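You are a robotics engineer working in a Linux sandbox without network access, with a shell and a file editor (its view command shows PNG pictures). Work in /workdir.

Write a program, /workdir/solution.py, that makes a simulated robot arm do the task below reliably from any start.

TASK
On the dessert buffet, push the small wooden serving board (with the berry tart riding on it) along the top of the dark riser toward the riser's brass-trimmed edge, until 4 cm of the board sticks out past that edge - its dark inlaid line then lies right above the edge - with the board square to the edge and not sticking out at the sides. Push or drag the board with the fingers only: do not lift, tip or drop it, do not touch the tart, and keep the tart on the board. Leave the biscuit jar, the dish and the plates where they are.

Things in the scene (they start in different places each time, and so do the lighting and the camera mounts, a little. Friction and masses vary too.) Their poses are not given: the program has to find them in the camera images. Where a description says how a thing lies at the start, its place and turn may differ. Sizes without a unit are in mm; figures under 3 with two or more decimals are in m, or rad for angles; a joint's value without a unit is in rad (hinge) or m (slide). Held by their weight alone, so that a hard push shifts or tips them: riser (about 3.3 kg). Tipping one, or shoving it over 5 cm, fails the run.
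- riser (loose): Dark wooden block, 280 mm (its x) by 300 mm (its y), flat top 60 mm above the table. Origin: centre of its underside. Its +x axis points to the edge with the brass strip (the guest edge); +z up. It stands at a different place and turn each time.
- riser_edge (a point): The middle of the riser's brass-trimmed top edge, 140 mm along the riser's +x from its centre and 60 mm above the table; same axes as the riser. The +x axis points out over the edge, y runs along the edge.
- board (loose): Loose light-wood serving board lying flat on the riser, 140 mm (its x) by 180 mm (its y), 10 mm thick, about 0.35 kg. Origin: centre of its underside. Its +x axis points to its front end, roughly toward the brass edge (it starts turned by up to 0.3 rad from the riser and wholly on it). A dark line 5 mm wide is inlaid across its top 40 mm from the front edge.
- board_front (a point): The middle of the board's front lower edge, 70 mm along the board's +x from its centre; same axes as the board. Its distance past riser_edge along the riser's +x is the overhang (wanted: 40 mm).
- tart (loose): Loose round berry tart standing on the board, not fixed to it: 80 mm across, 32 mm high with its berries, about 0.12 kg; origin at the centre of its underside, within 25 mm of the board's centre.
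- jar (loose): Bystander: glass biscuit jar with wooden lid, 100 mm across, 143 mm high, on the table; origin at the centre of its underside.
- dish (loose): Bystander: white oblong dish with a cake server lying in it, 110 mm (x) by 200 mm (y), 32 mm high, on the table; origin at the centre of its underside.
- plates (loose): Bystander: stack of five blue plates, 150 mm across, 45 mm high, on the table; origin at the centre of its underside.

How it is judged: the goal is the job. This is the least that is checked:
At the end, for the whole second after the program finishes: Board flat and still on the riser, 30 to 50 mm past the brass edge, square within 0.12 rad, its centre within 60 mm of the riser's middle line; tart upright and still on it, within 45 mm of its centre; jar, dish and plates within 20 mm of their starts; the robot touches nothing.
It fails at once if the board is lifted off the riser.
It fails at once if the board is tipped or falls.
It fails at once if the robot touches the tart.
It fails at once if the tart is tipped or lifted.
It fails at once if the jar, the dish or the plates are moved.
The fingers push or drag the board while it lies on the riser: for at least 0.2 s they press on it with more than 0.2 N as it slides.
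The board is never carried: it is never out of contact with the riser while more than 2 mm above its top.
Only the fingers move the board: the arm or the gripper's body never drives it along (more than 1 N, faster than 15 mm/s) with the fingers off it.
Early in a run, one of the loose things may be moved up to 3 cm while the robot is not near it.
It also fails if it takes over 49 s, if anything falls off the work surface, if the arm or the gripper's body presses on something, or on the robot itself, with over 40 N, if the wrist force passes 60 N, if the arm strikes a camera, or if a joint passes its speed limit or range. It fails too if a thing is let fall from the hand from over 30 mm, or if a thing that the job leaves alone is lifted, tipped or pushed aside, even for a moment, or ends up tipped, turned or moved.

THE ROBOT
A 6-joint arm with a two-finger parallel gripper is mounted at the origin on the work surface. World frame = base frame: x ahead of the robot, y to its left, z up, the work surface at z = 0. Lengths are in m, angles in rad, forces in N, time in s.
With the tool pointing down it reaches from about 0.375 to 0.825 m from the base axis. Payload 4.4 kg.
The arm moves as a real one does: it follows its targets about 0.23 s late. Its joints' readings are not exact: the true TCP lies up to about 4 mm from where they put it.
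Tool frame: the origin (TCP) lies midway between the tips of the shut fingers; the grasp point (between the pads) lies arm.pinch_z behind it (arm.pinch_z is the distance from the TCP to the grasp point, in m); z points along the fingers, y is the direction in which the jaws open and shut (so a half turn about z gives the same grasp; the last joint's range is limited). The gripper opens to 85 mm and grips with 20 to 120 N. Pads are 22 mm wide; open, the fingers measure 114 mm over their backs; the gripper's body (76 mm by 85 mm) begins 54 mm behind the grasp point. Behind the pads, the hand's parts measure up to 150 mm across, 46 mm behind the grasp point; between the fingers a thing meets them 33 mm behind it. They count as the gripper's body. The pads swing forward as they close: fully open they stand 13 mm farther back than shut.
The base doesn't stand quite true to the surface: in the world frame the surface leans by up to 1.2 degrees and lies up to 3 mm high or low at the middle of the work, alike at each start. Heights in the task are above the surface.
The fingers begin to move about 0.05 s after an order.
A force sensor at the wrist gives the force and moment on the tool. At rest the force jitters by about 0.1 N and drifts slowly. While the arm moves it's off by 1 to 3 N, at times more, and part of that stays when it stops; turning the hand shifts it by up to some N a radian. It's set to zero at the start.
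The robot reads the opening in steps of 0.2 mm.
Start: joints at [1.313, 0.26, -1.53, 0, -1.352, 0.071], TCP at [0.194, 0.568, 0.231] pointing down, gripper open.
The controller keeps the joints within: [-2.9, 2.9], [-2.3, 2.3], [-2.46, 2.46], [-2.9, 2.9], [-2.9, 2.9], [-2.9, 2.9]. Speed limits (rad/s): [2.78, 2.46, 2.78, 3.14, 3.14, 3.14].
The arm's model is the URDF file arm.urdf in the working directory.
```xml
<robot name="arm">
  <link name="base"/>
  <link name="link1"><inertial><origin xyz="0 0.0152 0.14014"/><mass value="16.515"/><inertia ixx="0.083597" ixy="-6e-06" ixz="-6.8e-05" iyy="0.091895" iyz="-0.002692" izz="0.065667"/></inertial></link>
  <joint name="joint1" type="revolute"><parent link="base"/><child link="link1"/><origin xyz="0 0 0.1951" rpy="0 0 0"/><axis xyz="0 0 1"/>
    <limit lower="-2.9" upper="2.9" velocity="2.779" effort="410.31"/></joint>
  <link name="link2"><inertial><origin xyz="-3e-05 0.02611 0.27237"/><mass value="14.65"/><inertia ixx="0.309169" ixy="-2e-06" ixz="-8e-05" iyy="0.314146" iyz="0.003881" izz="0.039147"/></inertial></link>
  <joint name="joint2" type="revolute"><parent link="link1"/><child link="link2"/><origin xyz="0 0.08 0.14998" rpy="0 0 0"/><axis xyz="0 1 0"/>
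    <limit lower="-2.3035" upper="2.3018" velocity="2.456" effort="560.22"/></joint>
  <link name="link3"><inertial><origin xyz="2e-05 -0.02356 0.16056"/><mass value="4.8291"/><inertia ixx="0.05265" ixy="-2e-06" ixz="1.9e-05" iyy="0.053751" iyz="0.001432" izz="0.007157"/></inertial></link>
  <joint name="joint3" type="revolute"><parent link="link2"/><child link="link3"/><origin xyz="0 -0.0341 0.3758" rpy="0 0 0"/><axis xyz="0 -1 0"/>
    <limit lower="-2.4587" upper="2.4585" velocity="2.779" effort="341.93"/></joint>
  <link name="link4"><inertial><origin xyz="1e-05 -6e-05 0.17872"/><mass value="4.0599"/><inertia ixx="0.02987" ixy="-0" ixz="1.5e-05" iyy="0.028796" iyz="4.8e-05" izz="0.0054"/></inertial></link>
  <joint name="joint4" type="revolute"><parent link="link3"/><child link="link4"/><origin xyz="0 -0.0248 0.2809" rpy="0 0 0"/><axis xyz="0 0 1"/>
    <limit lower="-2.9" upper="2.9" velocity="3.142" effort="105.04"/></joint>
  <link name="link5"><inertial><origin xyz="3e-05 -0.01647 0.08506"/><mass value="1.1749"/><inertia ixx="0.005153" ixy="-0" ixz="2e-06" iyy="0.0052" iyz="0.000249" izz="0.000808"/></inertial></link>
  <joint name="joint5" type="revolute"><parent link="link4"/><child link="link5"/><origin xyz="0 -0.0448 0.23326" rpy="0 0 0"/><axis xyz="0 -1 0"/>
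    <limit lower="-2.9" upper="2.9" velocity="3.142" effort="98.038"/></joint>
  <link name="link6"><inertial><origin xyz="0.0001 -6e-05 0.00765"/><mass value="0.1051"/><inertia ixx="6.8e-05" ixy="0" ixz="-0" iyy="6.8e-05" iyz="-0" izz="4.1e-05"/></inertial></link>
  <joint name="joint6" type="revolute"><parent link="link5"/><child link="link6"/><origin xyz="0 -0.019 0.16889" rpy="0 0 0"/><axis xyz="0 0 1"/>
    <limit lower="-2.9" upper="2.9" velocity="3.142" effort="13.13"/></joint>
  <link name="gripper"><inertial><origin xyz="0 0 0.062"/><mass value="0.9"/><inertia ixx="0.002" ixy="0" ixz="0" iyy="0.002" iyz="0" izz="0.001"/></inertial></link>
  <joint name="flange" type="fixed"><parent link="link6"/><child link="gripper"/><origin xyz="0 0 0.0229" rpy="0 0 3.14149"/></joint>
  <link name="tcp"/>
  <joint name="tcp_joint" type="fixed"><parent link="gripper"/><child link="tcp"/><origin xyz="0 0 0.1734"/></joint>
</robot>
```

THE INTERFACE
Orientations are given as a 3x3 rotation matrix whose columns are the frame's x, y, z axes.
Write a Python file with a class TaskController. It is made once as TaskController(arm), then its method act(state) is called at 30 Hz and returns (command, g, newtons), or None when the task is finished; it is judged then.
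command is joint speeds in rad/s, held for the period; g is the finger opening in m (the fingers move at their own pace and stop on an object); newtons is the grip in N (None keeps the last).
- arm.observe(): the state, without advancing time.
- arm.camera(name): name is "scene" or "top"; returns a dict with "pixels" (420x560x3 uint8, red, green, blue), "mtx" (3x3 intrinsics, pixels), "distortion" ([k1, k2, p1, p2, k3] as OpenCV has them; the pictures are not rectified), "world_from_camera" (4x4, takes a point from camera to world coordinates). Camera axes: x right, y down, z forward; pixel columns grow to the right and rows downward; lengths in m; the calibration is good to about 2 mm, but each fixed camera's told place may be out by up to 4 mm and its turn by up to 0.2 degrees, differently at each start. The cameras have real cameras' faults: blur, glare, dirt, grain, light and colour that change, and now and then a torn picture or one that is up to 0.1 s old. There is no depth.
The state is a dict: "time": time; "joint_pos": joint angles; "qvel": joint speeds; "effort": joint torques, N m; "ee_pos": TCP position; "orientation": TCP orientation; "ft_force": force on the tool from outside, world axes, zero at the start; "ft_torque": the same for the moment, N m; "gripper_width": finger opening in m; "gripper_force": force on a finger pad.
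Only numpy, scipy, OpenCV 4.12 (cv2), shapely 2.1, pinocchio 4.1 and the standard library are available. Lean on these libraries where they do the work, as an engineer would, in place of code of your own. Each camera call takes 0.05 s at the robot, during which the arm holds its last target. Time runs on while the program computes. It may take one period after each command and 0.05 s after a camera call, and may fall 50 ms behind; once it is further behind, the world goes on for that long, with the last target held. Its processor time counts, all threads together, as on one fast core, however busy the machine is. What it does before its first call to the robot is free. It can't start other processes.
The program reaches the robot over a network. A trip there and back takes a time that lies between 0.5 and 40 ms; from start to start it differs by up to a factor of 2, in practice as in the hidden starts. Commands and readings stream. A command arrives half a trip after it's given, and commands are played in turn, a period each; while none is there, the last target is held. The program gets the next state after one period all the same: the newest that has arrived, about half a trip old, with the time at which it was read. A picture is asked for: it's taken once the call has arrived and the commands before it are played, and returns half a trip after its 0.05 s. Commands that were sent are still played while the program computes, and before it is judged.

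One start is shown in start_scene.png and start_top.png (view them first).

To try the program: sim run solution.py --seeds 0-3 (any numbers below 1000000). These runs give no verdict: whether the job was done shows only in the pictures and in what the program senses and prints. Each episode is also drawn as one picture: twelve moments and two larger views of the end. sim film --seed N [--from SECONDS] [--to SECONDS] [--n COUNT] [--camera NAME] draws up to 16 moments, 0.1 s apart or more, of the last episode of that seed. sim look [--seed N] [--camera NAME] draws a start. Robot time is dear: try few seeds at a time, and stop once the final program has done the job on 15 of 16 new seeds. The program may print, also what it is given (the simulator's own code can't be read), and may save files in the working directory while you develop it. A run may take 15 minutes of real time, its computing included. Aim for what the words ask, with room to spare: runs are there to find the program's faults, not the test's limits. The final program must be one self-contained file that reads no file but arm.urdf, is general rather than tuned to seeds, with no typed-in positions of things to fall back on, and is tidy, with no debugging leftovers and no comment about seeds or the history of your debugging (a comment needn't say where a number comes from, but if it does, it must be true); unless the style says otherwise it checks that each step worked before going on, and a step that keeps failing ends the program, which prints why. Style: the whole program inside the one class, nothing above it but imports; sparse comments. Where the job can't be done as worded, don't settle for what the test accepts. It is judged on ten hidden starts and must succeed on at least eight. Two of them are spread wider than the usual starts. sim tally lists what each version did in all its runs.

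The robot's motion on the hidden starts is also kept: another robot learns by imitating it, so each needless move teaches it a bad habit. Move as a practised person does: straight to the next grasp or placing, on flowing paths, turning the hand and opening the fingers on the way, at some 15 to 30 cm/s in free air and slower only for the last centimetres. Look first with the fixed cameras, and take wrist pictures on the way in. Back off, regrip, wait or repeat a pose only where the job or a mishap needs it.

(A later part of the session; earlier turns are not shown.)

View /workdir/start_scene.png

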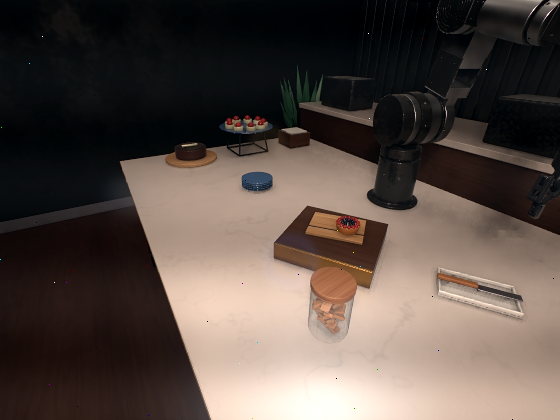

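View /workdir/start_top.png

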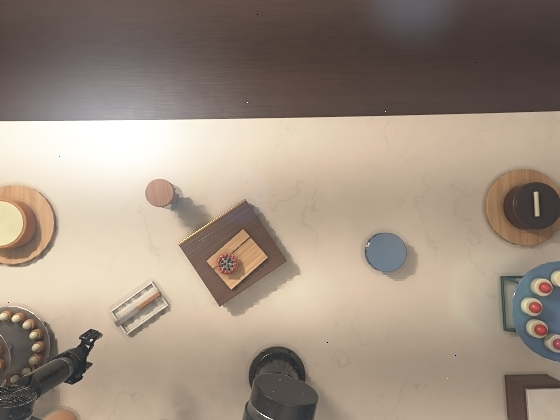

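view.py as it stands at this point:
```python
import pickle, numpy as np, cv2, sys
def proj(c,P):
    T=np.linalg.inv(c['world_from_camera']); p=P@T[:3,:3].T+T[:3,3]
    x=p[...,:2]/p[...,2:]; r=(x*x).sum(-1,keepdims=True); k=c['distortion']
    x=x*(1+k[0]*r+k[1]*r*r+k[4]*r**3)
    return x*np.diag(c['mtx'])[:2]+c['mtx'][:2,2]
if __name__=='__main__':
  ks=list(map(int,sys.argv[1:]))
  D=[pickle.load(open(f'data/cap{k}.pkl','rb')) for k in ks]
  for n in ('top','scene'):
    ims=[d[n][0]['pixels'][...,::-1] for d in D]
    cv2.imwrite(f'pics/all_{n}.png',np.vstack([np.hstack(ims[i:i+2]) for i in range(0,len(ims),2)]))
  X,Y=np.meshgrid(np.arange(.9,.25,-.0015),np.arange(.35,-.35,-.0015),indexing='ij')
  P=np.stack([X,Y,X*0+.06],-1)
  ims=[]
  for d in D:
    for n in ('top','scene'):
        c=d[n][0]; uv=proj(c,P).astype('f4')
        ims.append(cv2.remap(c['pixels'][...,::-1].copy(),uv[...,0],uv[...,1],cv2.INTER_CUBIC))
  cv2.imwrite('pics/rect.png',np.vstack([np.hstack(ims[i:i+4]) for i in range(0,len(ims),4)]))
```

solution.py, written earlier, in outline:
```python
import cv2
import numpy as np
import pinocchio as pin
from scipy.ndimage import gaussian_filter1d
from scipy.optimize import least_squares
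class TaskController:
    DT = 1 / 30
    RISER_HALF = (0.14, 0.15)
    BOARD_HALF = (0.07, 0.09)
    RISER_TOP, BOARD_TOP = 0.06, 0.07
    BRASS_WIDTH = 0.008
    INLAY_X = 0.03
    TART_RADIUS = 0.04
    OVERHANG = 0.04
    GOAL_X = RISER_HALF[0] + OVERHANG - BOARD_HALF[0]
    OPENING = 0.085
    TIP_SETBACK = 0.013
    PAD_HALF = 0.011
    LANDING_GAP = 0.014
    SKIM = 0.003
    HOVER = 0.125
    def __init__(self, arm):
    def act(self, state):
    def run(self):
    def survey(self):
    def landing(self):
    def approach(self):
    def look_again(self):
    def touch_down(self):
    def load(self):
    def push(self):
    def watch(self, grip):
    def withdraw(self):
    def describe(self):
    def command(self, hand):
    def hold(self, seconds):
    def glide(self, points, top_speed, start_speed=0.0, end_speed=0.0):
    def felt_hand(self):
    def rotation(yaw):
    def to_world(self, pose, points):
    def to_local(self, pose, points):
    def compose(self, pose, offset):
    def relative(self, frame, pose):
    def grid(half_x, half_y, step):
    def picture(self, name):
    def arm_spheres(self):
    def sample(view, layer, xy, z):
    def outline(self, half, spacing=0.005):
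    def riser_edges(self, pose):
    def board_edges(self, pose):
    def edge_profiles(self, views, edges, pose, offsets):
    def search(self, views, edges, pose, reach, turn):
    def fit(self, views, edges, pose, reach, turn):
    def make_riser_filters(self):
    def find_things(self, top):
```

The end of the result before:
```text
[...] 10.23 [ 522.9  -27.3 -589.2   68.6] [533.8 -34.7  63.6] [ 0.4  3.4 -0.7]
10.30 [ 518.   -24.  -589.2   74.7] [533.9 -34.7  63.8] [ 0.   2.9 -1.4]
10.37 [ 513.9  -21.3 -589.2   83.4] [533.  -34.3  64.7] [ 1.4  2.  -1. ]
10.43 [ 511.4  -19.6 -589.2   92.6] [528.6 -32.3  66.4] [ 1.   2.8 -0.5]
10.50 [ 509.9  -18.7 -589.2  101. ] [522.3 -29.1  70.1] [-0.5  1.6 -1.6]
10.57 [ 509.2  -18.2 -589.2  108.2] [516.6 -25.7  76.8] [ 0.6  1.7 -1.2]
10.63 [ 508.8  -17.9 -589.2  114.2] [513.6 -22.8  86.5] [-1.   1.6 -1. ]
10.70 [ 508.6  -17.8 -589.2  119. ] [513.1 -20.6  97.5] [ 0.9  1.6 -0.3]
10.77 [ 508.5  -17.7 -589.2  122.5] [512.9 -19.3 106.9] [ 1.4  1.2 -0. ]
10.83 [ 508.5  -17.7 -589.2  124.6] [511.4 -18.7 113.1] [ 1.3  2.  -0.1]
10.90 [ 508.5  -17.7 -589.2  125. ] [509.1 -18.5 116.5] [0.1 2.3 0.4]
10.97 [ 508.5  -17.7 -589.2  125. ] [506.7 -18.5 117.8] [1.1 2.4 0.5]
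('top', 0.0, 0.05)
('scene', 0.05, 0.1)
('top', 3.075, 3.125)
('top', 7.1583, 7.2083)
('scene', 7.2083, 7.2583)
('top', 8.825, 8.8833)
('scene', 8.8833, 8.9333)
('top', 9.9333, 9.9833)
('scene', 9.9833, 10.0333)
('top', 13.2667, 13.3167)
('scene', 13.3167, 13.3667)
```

```bash
cd /workdir; sim run dbg.py --seeds 0-3
cat > ov.py <<'E'
import pickle,sys,numpy as np,cv2
from view import proj
from solution import TaskController as T
np.set_printoptions(precision=1,suppress=True,linewidth=200)
rows=[]
for k in sys.argv[1:]:
    d=pickle.load(open(f'runs/{k}.pkl','rb')); c=T(None); row=[]
    for i,(name,t0,t1,v,st) in enumerate(d['pics']):
        v=dict(v); v['rgb']=v['pixels'].astype('f4'); v['grey']=np.log(v['rgb']@np.float32([.4,.5,.1])+25)
        ev=[e for e in d['ev'] if e[0]>=i+1 and e[1]=='board_edges'] or d['ev'][-1:]
        _,_,guess,res,c.riser,c.tart=ev[0]
        if i==1: continue
        c.stats=None; b=c.fit([v],c.board_edges,guess,.025,.2)
        print(k,name,'%.2f'%t0,None if b is None else (c.relative(c.riser,b)*1e3,c.relative(v['hand'][:3],b)*1e3),c.stats and [np.array(x).tolist() for x in c.stats])
        cen=proj(v,np.r_[c.riser[:2],.06]); im=cv2.warpAffine(v['pixels'][...,::-1].copy(),np.array([[2,0,140-2*cen[0]],[0,2,140-2*cen[1]]]),(280,280),flags=cv2.INTER_CUBIC)
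        if b is not None:
            p=c.to_world(b,c.outline(c.BOARD_HALF,.02)[0])
            for u in (proj(v,np.c_[p,np.full(len(p),.07)])-cen)*2+140: cv2.circle(im,tuple(np.rint(u).astype(int)),1,(0,255,0),-1)
        if i>1: row.append(im)
    row=(row+[im*0]*7)[:7]; rows.append(np.hstack(row))
cv2.imwrite('pics/ov.png',np.vstack(rows))
E
python ov.py 0 1 2 3 4
```

View /workdir/pics/ov.png

```text
seed 0: ran (14.77 s, 0.12 s of it while the program computed)
  peaks (forces smoothed over 0.04 s; joint_speed as a share of its limit): {'wrist_N': 16.93, 'joint_speed': 0.24}
  printed:
    Done: overhang 41.9 mm, 16.8 mm off the middle, turned -0.005 rad
    CLEAR VIEW overhang 40.9 mm, 17.5 mm off the middle, turned 0.000 rad tart [-0.01   0.006] [-0.008  0.006] top 0.06058071303835062 t 11.0417 riser [ 0.6083  0.0099 -0.6786] [ 0.0002 -0.0003 -0.0026]
    log 2
seed 1: ran (15.13 s, 0.14 s of it while the program computed)
  peaks (forces smoothed over 0.04 s; joint_speed as a share of its limit): {'wrist_N': 18.74, 'joint_speed': 0.26}
  printed:
    Done: overhang -84.1 mm, -3.9 mm off the middle, turned -0.049 rad
    'NoneType' object is not subscriptable
    log 3
seed 2: ran (14.69 s, 0.17 s of it while the program computed)
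  peaks (forces smoothed over 0.04 s; joint_speed as a share of its limit): {'wrist_N': 23.73, 'joint_speed': 0.26}
  printed:
    Done: overhang 41.7 mm, -0.7 mm off the middle, turned -0.004 rad
    CLEAR VIEW overhang 41.8 mm, -1.4 mm off the middle, turned -0.002 rad tart [-0.004 -0.004] [-0.004 -0.004] top 0.060526274232394 t 11.1417 riser [ 0.4563 -0.1037 -0.5709] [-0.0004  0.0003 -0.0002]
    log 1
seed 3: ran (15.3 s, 0.14 s of it while the program computed)
  peaks (forces smoothed over 0.04 s; joint_speed as a share of its limit): {'wrist_N': 26.48, 'joint_speed': 0.23}
  printed:
    Done: overhang 41.7 mm, -14.5 mm off the middle, turned 0.012 rad
    CLEAR VIEW overhang 52.0 mm, -14.4 mm off the middle, turned -0.001 rad tart [ 0.002 -0.016] [ 0.    -0.016] top 0.06010793727287418 t 11.6 riser [0.5745 0.0586 0.1132] [-0.0095 -0.001  -0.0012]
    log 4
seed 0 drawn, picture: /workdir/pics/film_18_0.png
seed 1 drawn, picture: /workdir/pics/film_18_1.png
seed 2 drawn, picture: /workdir/pics/film_18_2.png
seed 3 drawn, picture: /workdir/pics/film_18_3.png
4 run
0 top 0.00 (array([ -16.3,   -5.2, -197.4]), array([ -427.4,  -470.8, -2029.1])) [140, 140, 140, [90.0, 50.0]]
0 top 3.08 (array([ -16.3,   -5.2, -198.8]), array([ 97.8,   7.5, -10.9])) [125, 125, 125, [75.0, 50.0]]
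0 top 7.16 (array([  -6.5,   -7.3, -180. ]), array([ 72. ,  10.1, -15.3])) [106, 106, 106, [57.0, 49.0]]
0 scene 7.21 None [52, 52, 50, [46.0, 4.0]]
0 top 8.82 (array([ 94.1, -15. , -10.7]), array([74.2,  9.8, -4.9])) [53, 53, 53, [24.0, 29.0]]
0 scene 8.88 None None
0 top 9.93 (array([112.2, -15. ,  -4.9]), array([76.2,  9.8, -3.9])) [45, 45, 45, [24.0, 21.0]]
0 scene 9.98 None [20, 20, 20, [16.0, 4.0]]
0 top 13.27 (array([111.9, -15. ,  -2.5]), array([ 366.5, -116.1,   -3.5])) [89, 89, 89, [57.0, 32.0]]
0 scene 13.32 (array([112.5, -13.2, -10. ]), array([ 367.4, -114.1,  -10.4])) [53, 53, 53, [46.0, 7.0]]
1 top 0.00 (array([ -16.8,   12.4, -269.3]), array([ -534.4,  -452.1, -2081.1])) [144, 144, 144, [94.0, 50.0]]
1 top 3.32 (array([ -17.1,   12.6, -265.6]), array([97.1, 10.5, -7.2])) [122, 122, 122, [74.0, 48.0]]
1 top 7.33 (array([  -3. ,    8.7, -233.2]), array([ 77.6,  14.5, -12.3])) [107, 107, 106, [63.0, 43.0]]
1 scene 7.38 None [55, 55, 55, [52.0, 3.0]]
1 top 8.93 (array([ 95.4,  -0.7, -10.8]), array([81.1, 14.2, -2.3])) [55, 51, 51, [28.0, 23.0]]
1 scene 8.98 None [21, 21, 21, [19.0, 2.0]]
1 top 9.97 (array([111.6,  -0.7,  -2.4]), array([82.8, 14.5, -0.9])) [48, 46, 44, [29.0, 15.0]]
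1 scene 10.03 None [22, 22, 22, [19.0, 3.0]]
1 top 13.24 (array([111.8,  -1.3,  -1.6]), array([ 319.3, -149.1,   -0.7])) [92, 92, 92, [60.0, 32.0]]
1 scene 13.29 None [52, 52, 52, [47.0, 5.0]]
2 top 0.00 (array([ -7.9,  20.9, 139.3]), array([ -371.5,  -572. , -1780.5])) [148, 147, 147, [98.0, 49.0]]
2 top 3.18 (array([ -7.7,  20.7, 136.5]), array([ 98.1,  -9.6, -11.7])) [120, 119, 119, [77.0, 42.0]]
2 top 7.27 (array([  8.3,  20.8, 113.3]), array([78.1, -6.5,  3.2])) [104, 103, 103, [67.0, 36.0]]
2 scene 7.32 (array([ 11.7,  23.1, 113.1]), array([78.4, -4.2,  7.1])) [64, 64, 64, [54.0, 10.0]]
2 top 8.70 (array([91.9, 18. , -0.9]), array([78.8, -5.9, -2.9])) [54, 54, 54, [32.0, 22.0]]
2 scene 8.75 None None
2 top 9.88 (array([112. ,  16.8,  -7.3]), array([80.7, -6.1, -7.9])) [36, 36, 36, [20.0, 16.0]]
2 scene 9.93 None None
2 top 13.38 (array([110.9,  17.4,   0.4]), array([469.7, -36.8,  -3.3])) [95, 95, 95, [63.0, 32.0]]
2 scene 13.43 (array([111.1,  18.1, -12.1]), array([470.2, -35.9, -15.3])) [27, 27, 26, [16.0, 10.0]]
3 top 0.00 (array([-28.4,  -4.3, -55.7]), array([-471.3, -514.2, -668.3])) [143, 143, 142, [93.0, 49.0]]
3 top 3.54 (array([-29.2,  -4.9, -54. ]), array([96. , -3.2, -3.5])) [110, 100, 93, [59.0, 34.0]]
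3 top 7.39 (array([-13.9,  -3.9, -50.2]), array([77.5,  4.1, -5.4])) [100, 81, 75, [52.0, 23.0]]
3 scene 7.44 (array([-11.3,  -4.2, -52.9]), array([76.8,  3.8, -9.7])) [59, 59, 58, [33.0, 25.0]]
3 top 9.12 None None
3 scene 9.18 (array([ 92.8,  -6.8, -10.7]), array([78. ,  4.1, -9.3])) [53, 53, 51, [32.0, 19.0]]
3 top 10.32 None None
3 scene 10.38 (array([112. ,  -6.6,  -7.7]), array([79.5,  4.3, -7.4])) [49, 49, 48, [33.0, 15.0]]
3 top 13.73 None [143, 49, 45, [33.0, 12.0]]
3 scene 13.78 None [65, 20, 14, [9.0, 5.0]]
4 top 0.00 (array([ -36.7,   -2.3, -202.9]), array([ -376.3,  -493. , -1331.2])) [141, 141, 140, [91.0, 49.0]]
4 top 3.11 (array([ -45.8,   -2.3, -204.9]), array([96.5,  6.3, -8. ])) [111, 111, 111, [64.0, 47.0]]
4 top 7.22 (array([ -32.5,   -5.2, -182.5]), array([76.2, 10.1, -5.6])) [99, 99, 99, [58.0, 41.0]]
4 scene 7.28 (array([ -30.1,   -6.2, -183.6]), array([ 75.2,   9.5, -11.5])) [43, 43, 43, [32.0, 11.0]]
4 top 9.26 (array([ 92.2, -14.7,  -2.7]), array([76.3, 10.6,  2.2])) [28, 28, 28, [8.0, 20.0]]
4 scene 9.32 (array([ 94.1, -14.6, -11.9]), array([76.5, 10.7, -7.8])) [41, 41, 40, [34.0, 6.0]]
4 top 10.43 (array([111.8, -14.5,  10.3]), array([78. , 10.8, 10.9])) [24, 24, 24, [8.0, 16.0]]
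4 scene 10.48 None [39, 39, 39, [37.0, 2.0]]
4 top 13.90 (array([122. , -14.4,  -1. ]), array([ 307.7, -262.8,   -1.7])) [84, 84, 84, [57.0, 27.0]]
4 scene 13.95 None [54, 54, 54, [53.0, 1.0]]
```

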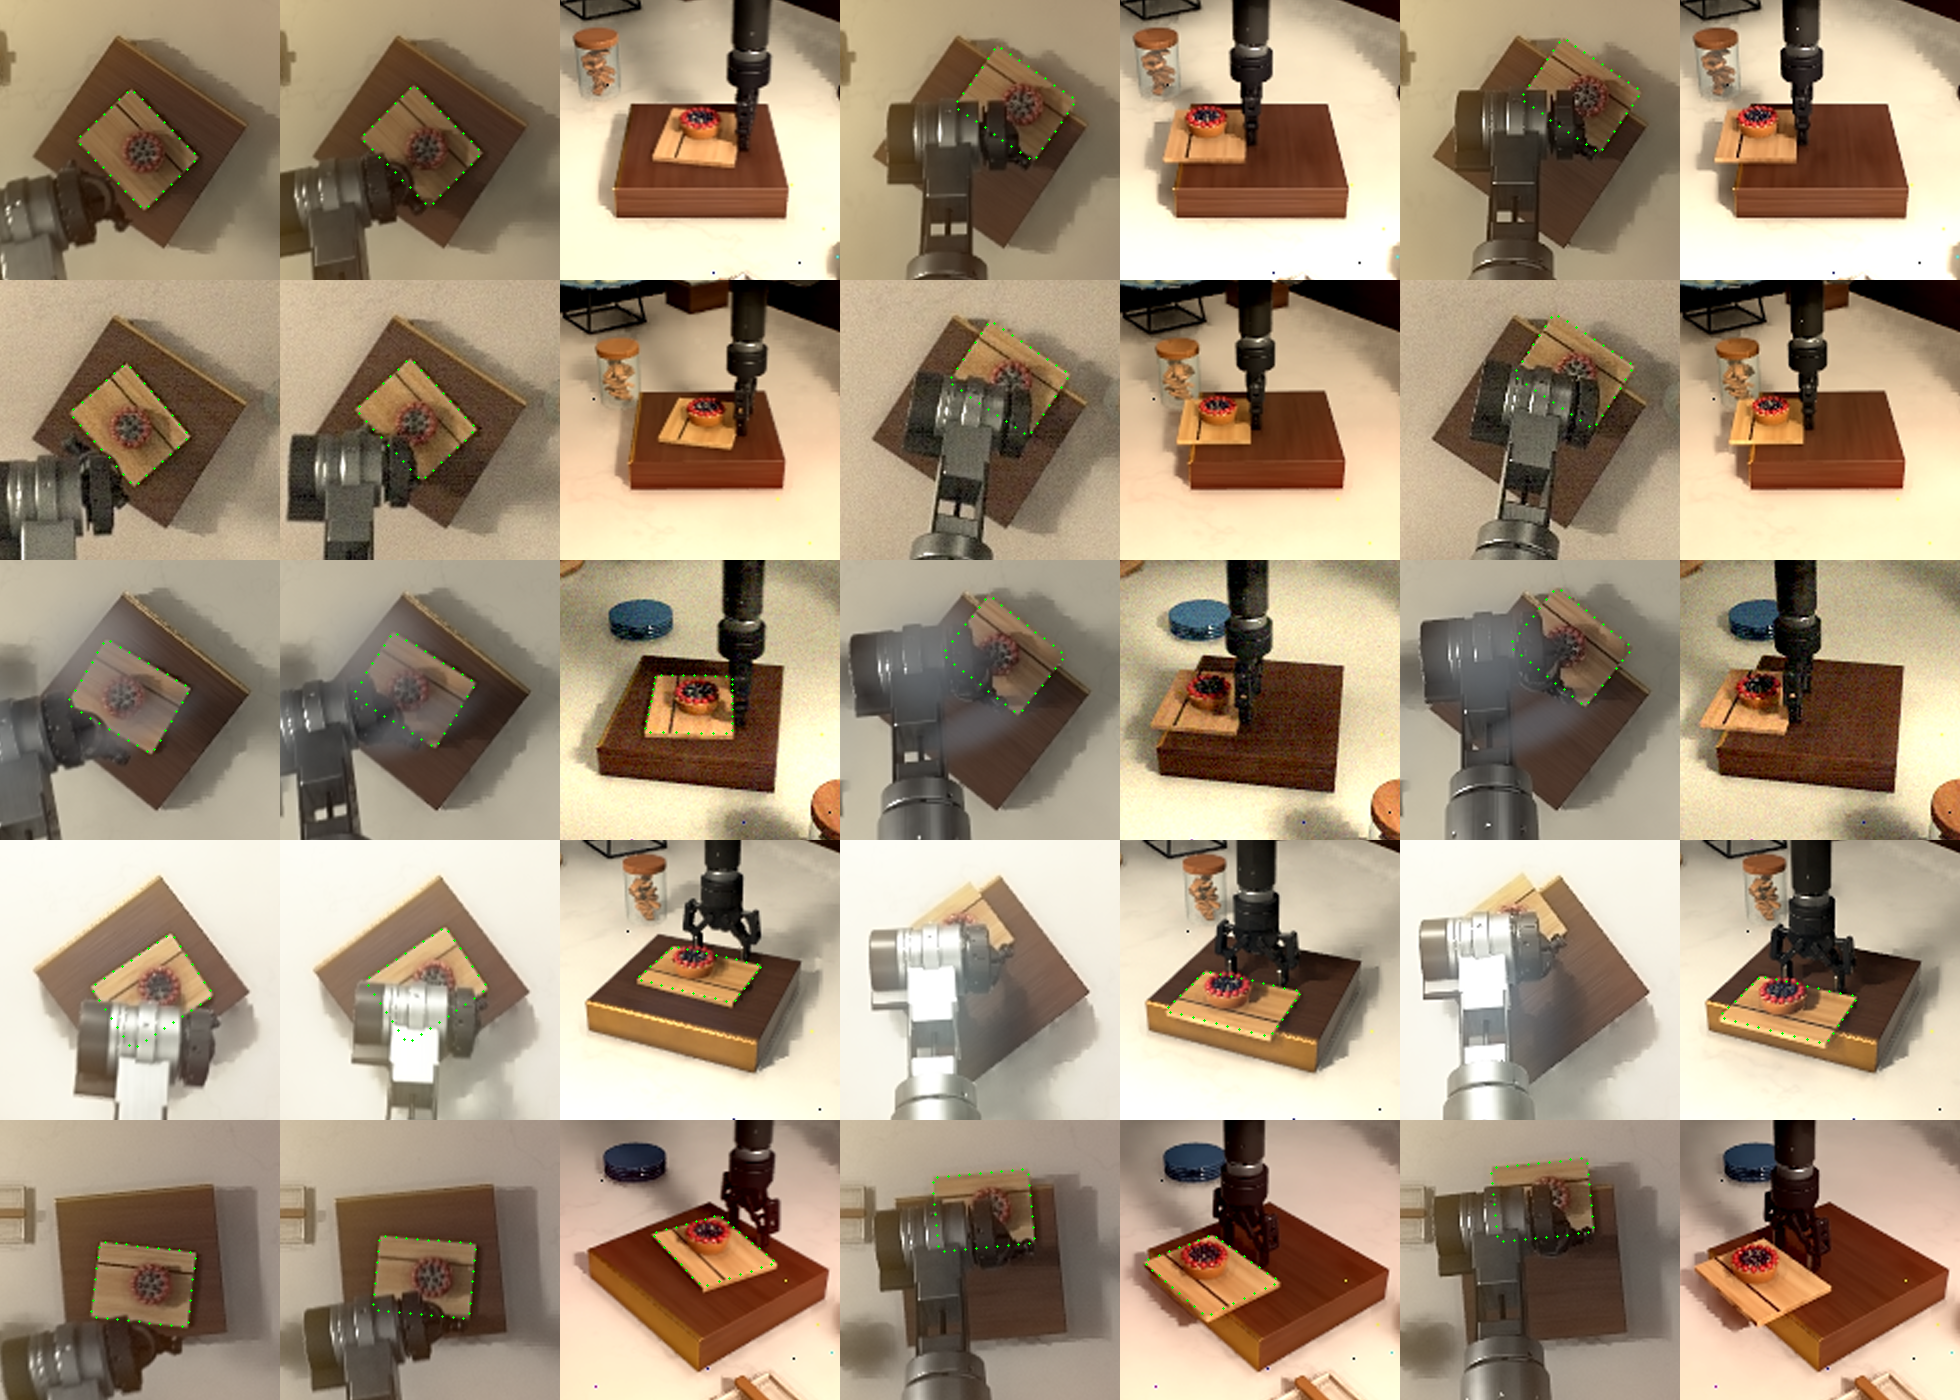

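```bash
cd /workdir; cat > t4.py <<'E'

Base=TaskController
class TaskController(Base):
    def landing(s): return s.spot
    def run(s):
        s.q=np.array(s.state['joint_pos']); s.hand=s.felt_hand()
        yield from s.survey()
        for i,p in enumerate([(0.115,0.085),(0.115,-0.085),(-0.125,-0.085)]):
            s.spot=s.compose(s.riser,(*p,0))
            if i==2 and (np.hypot(*s.spot[:2])<.34 or s.relative(s.riser,s.board)[0]<-.02): break
            if i==0: yield from s.approach()
            else: yield from s.glide([s.hand,np.r_[s.hand[:3],.19],np.r_[s.spot,.19],np.r_[s.spot,s.HOVER]],.3,end_speed=.06)
            yield from s.touch_down()
            print(s.spot.round(3),round(s.felt_top*1e3,2))
    def look_again(s): pass
E
cat solution.py t4.py > ident.py; sim run ident.py --seeds 2-2;  sim run ident.py --seeds 0-0
cat > ov2.py <<'E'
import pickle,sys,numpy as np,cv2
from view import proj
from solution import TaskController as T
ims=[]
for k in sys.argv[1:]:
    d=pickle.load(open(f'runs/{k}.pkl','rb')); c=T(None)
    for i in (2,7,8):
        name,t0,t1,v,st=d['pics'][i]; c.state=st
        im=cv2.resize(v['pixels'][...,::-1].copy(),None,fx=1.5,fy=1.5); W=v['world_from_camera']
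        for s in c.arm_spheres():
            cv2.circle(im,tuple(np.rint(proj(v,s[:3])*1.5).astype(int)),int(1.5*v['mtx'][0,0]*s[3]/((s[:3]-W[:3,3])@W[:3,2])),(0,255,0),1)
        ims.append(im[200:,220:650] if name=='top' else im[:430,300:730])
    a,b=[d['pics'][i][3]['pixels'].astype('f4') for i in (0,2)]; ims.append(cv2.resize(np.clip(128+b-a,0,255).astype('u1'),(573,430)))
cv2.imwrite('pics/ov.png',np.vstack([np.hstack(ims[i:i+4]) for i in range(0,len(ims),4)]))
E
python ov2.py 1 2 3 4
```

View /workdir/pics/ov.png

```text
seed 2: ran (12.57 s, 0.11 s of it while the program computed)
  peaks (forces smoothed over 0.04 s; joint_speed as a share of its limit): {'wrist_N': 16.66, 'joint_speed': 0.21}
  printed:
    [ 0.599 -0.094 -0.57 ] 62.02
    [ 0.507 -0.237 -0.57 ] 62.63
seed 2 drawn, picture: /workdir/pics/film_19_2.png
1 run
seed 0: ran (18.27 s, 0.11 s of it while the program computed)
  peaks (forces smoothed over 0.04 s; joint_speed as a share of its limit): {'wrist_N': 21.08, 'joint_speed': 0.29}
  printed:
    [ 0.751  0.004 -0.678] 62.13
    [ 0.644 -0.128 -0.678] 62.51
    [ 0.457  0.022 -0.678] 60.63
seed 0 drawn, picture: /workdir/pics/film_20_0.png
1 run
```

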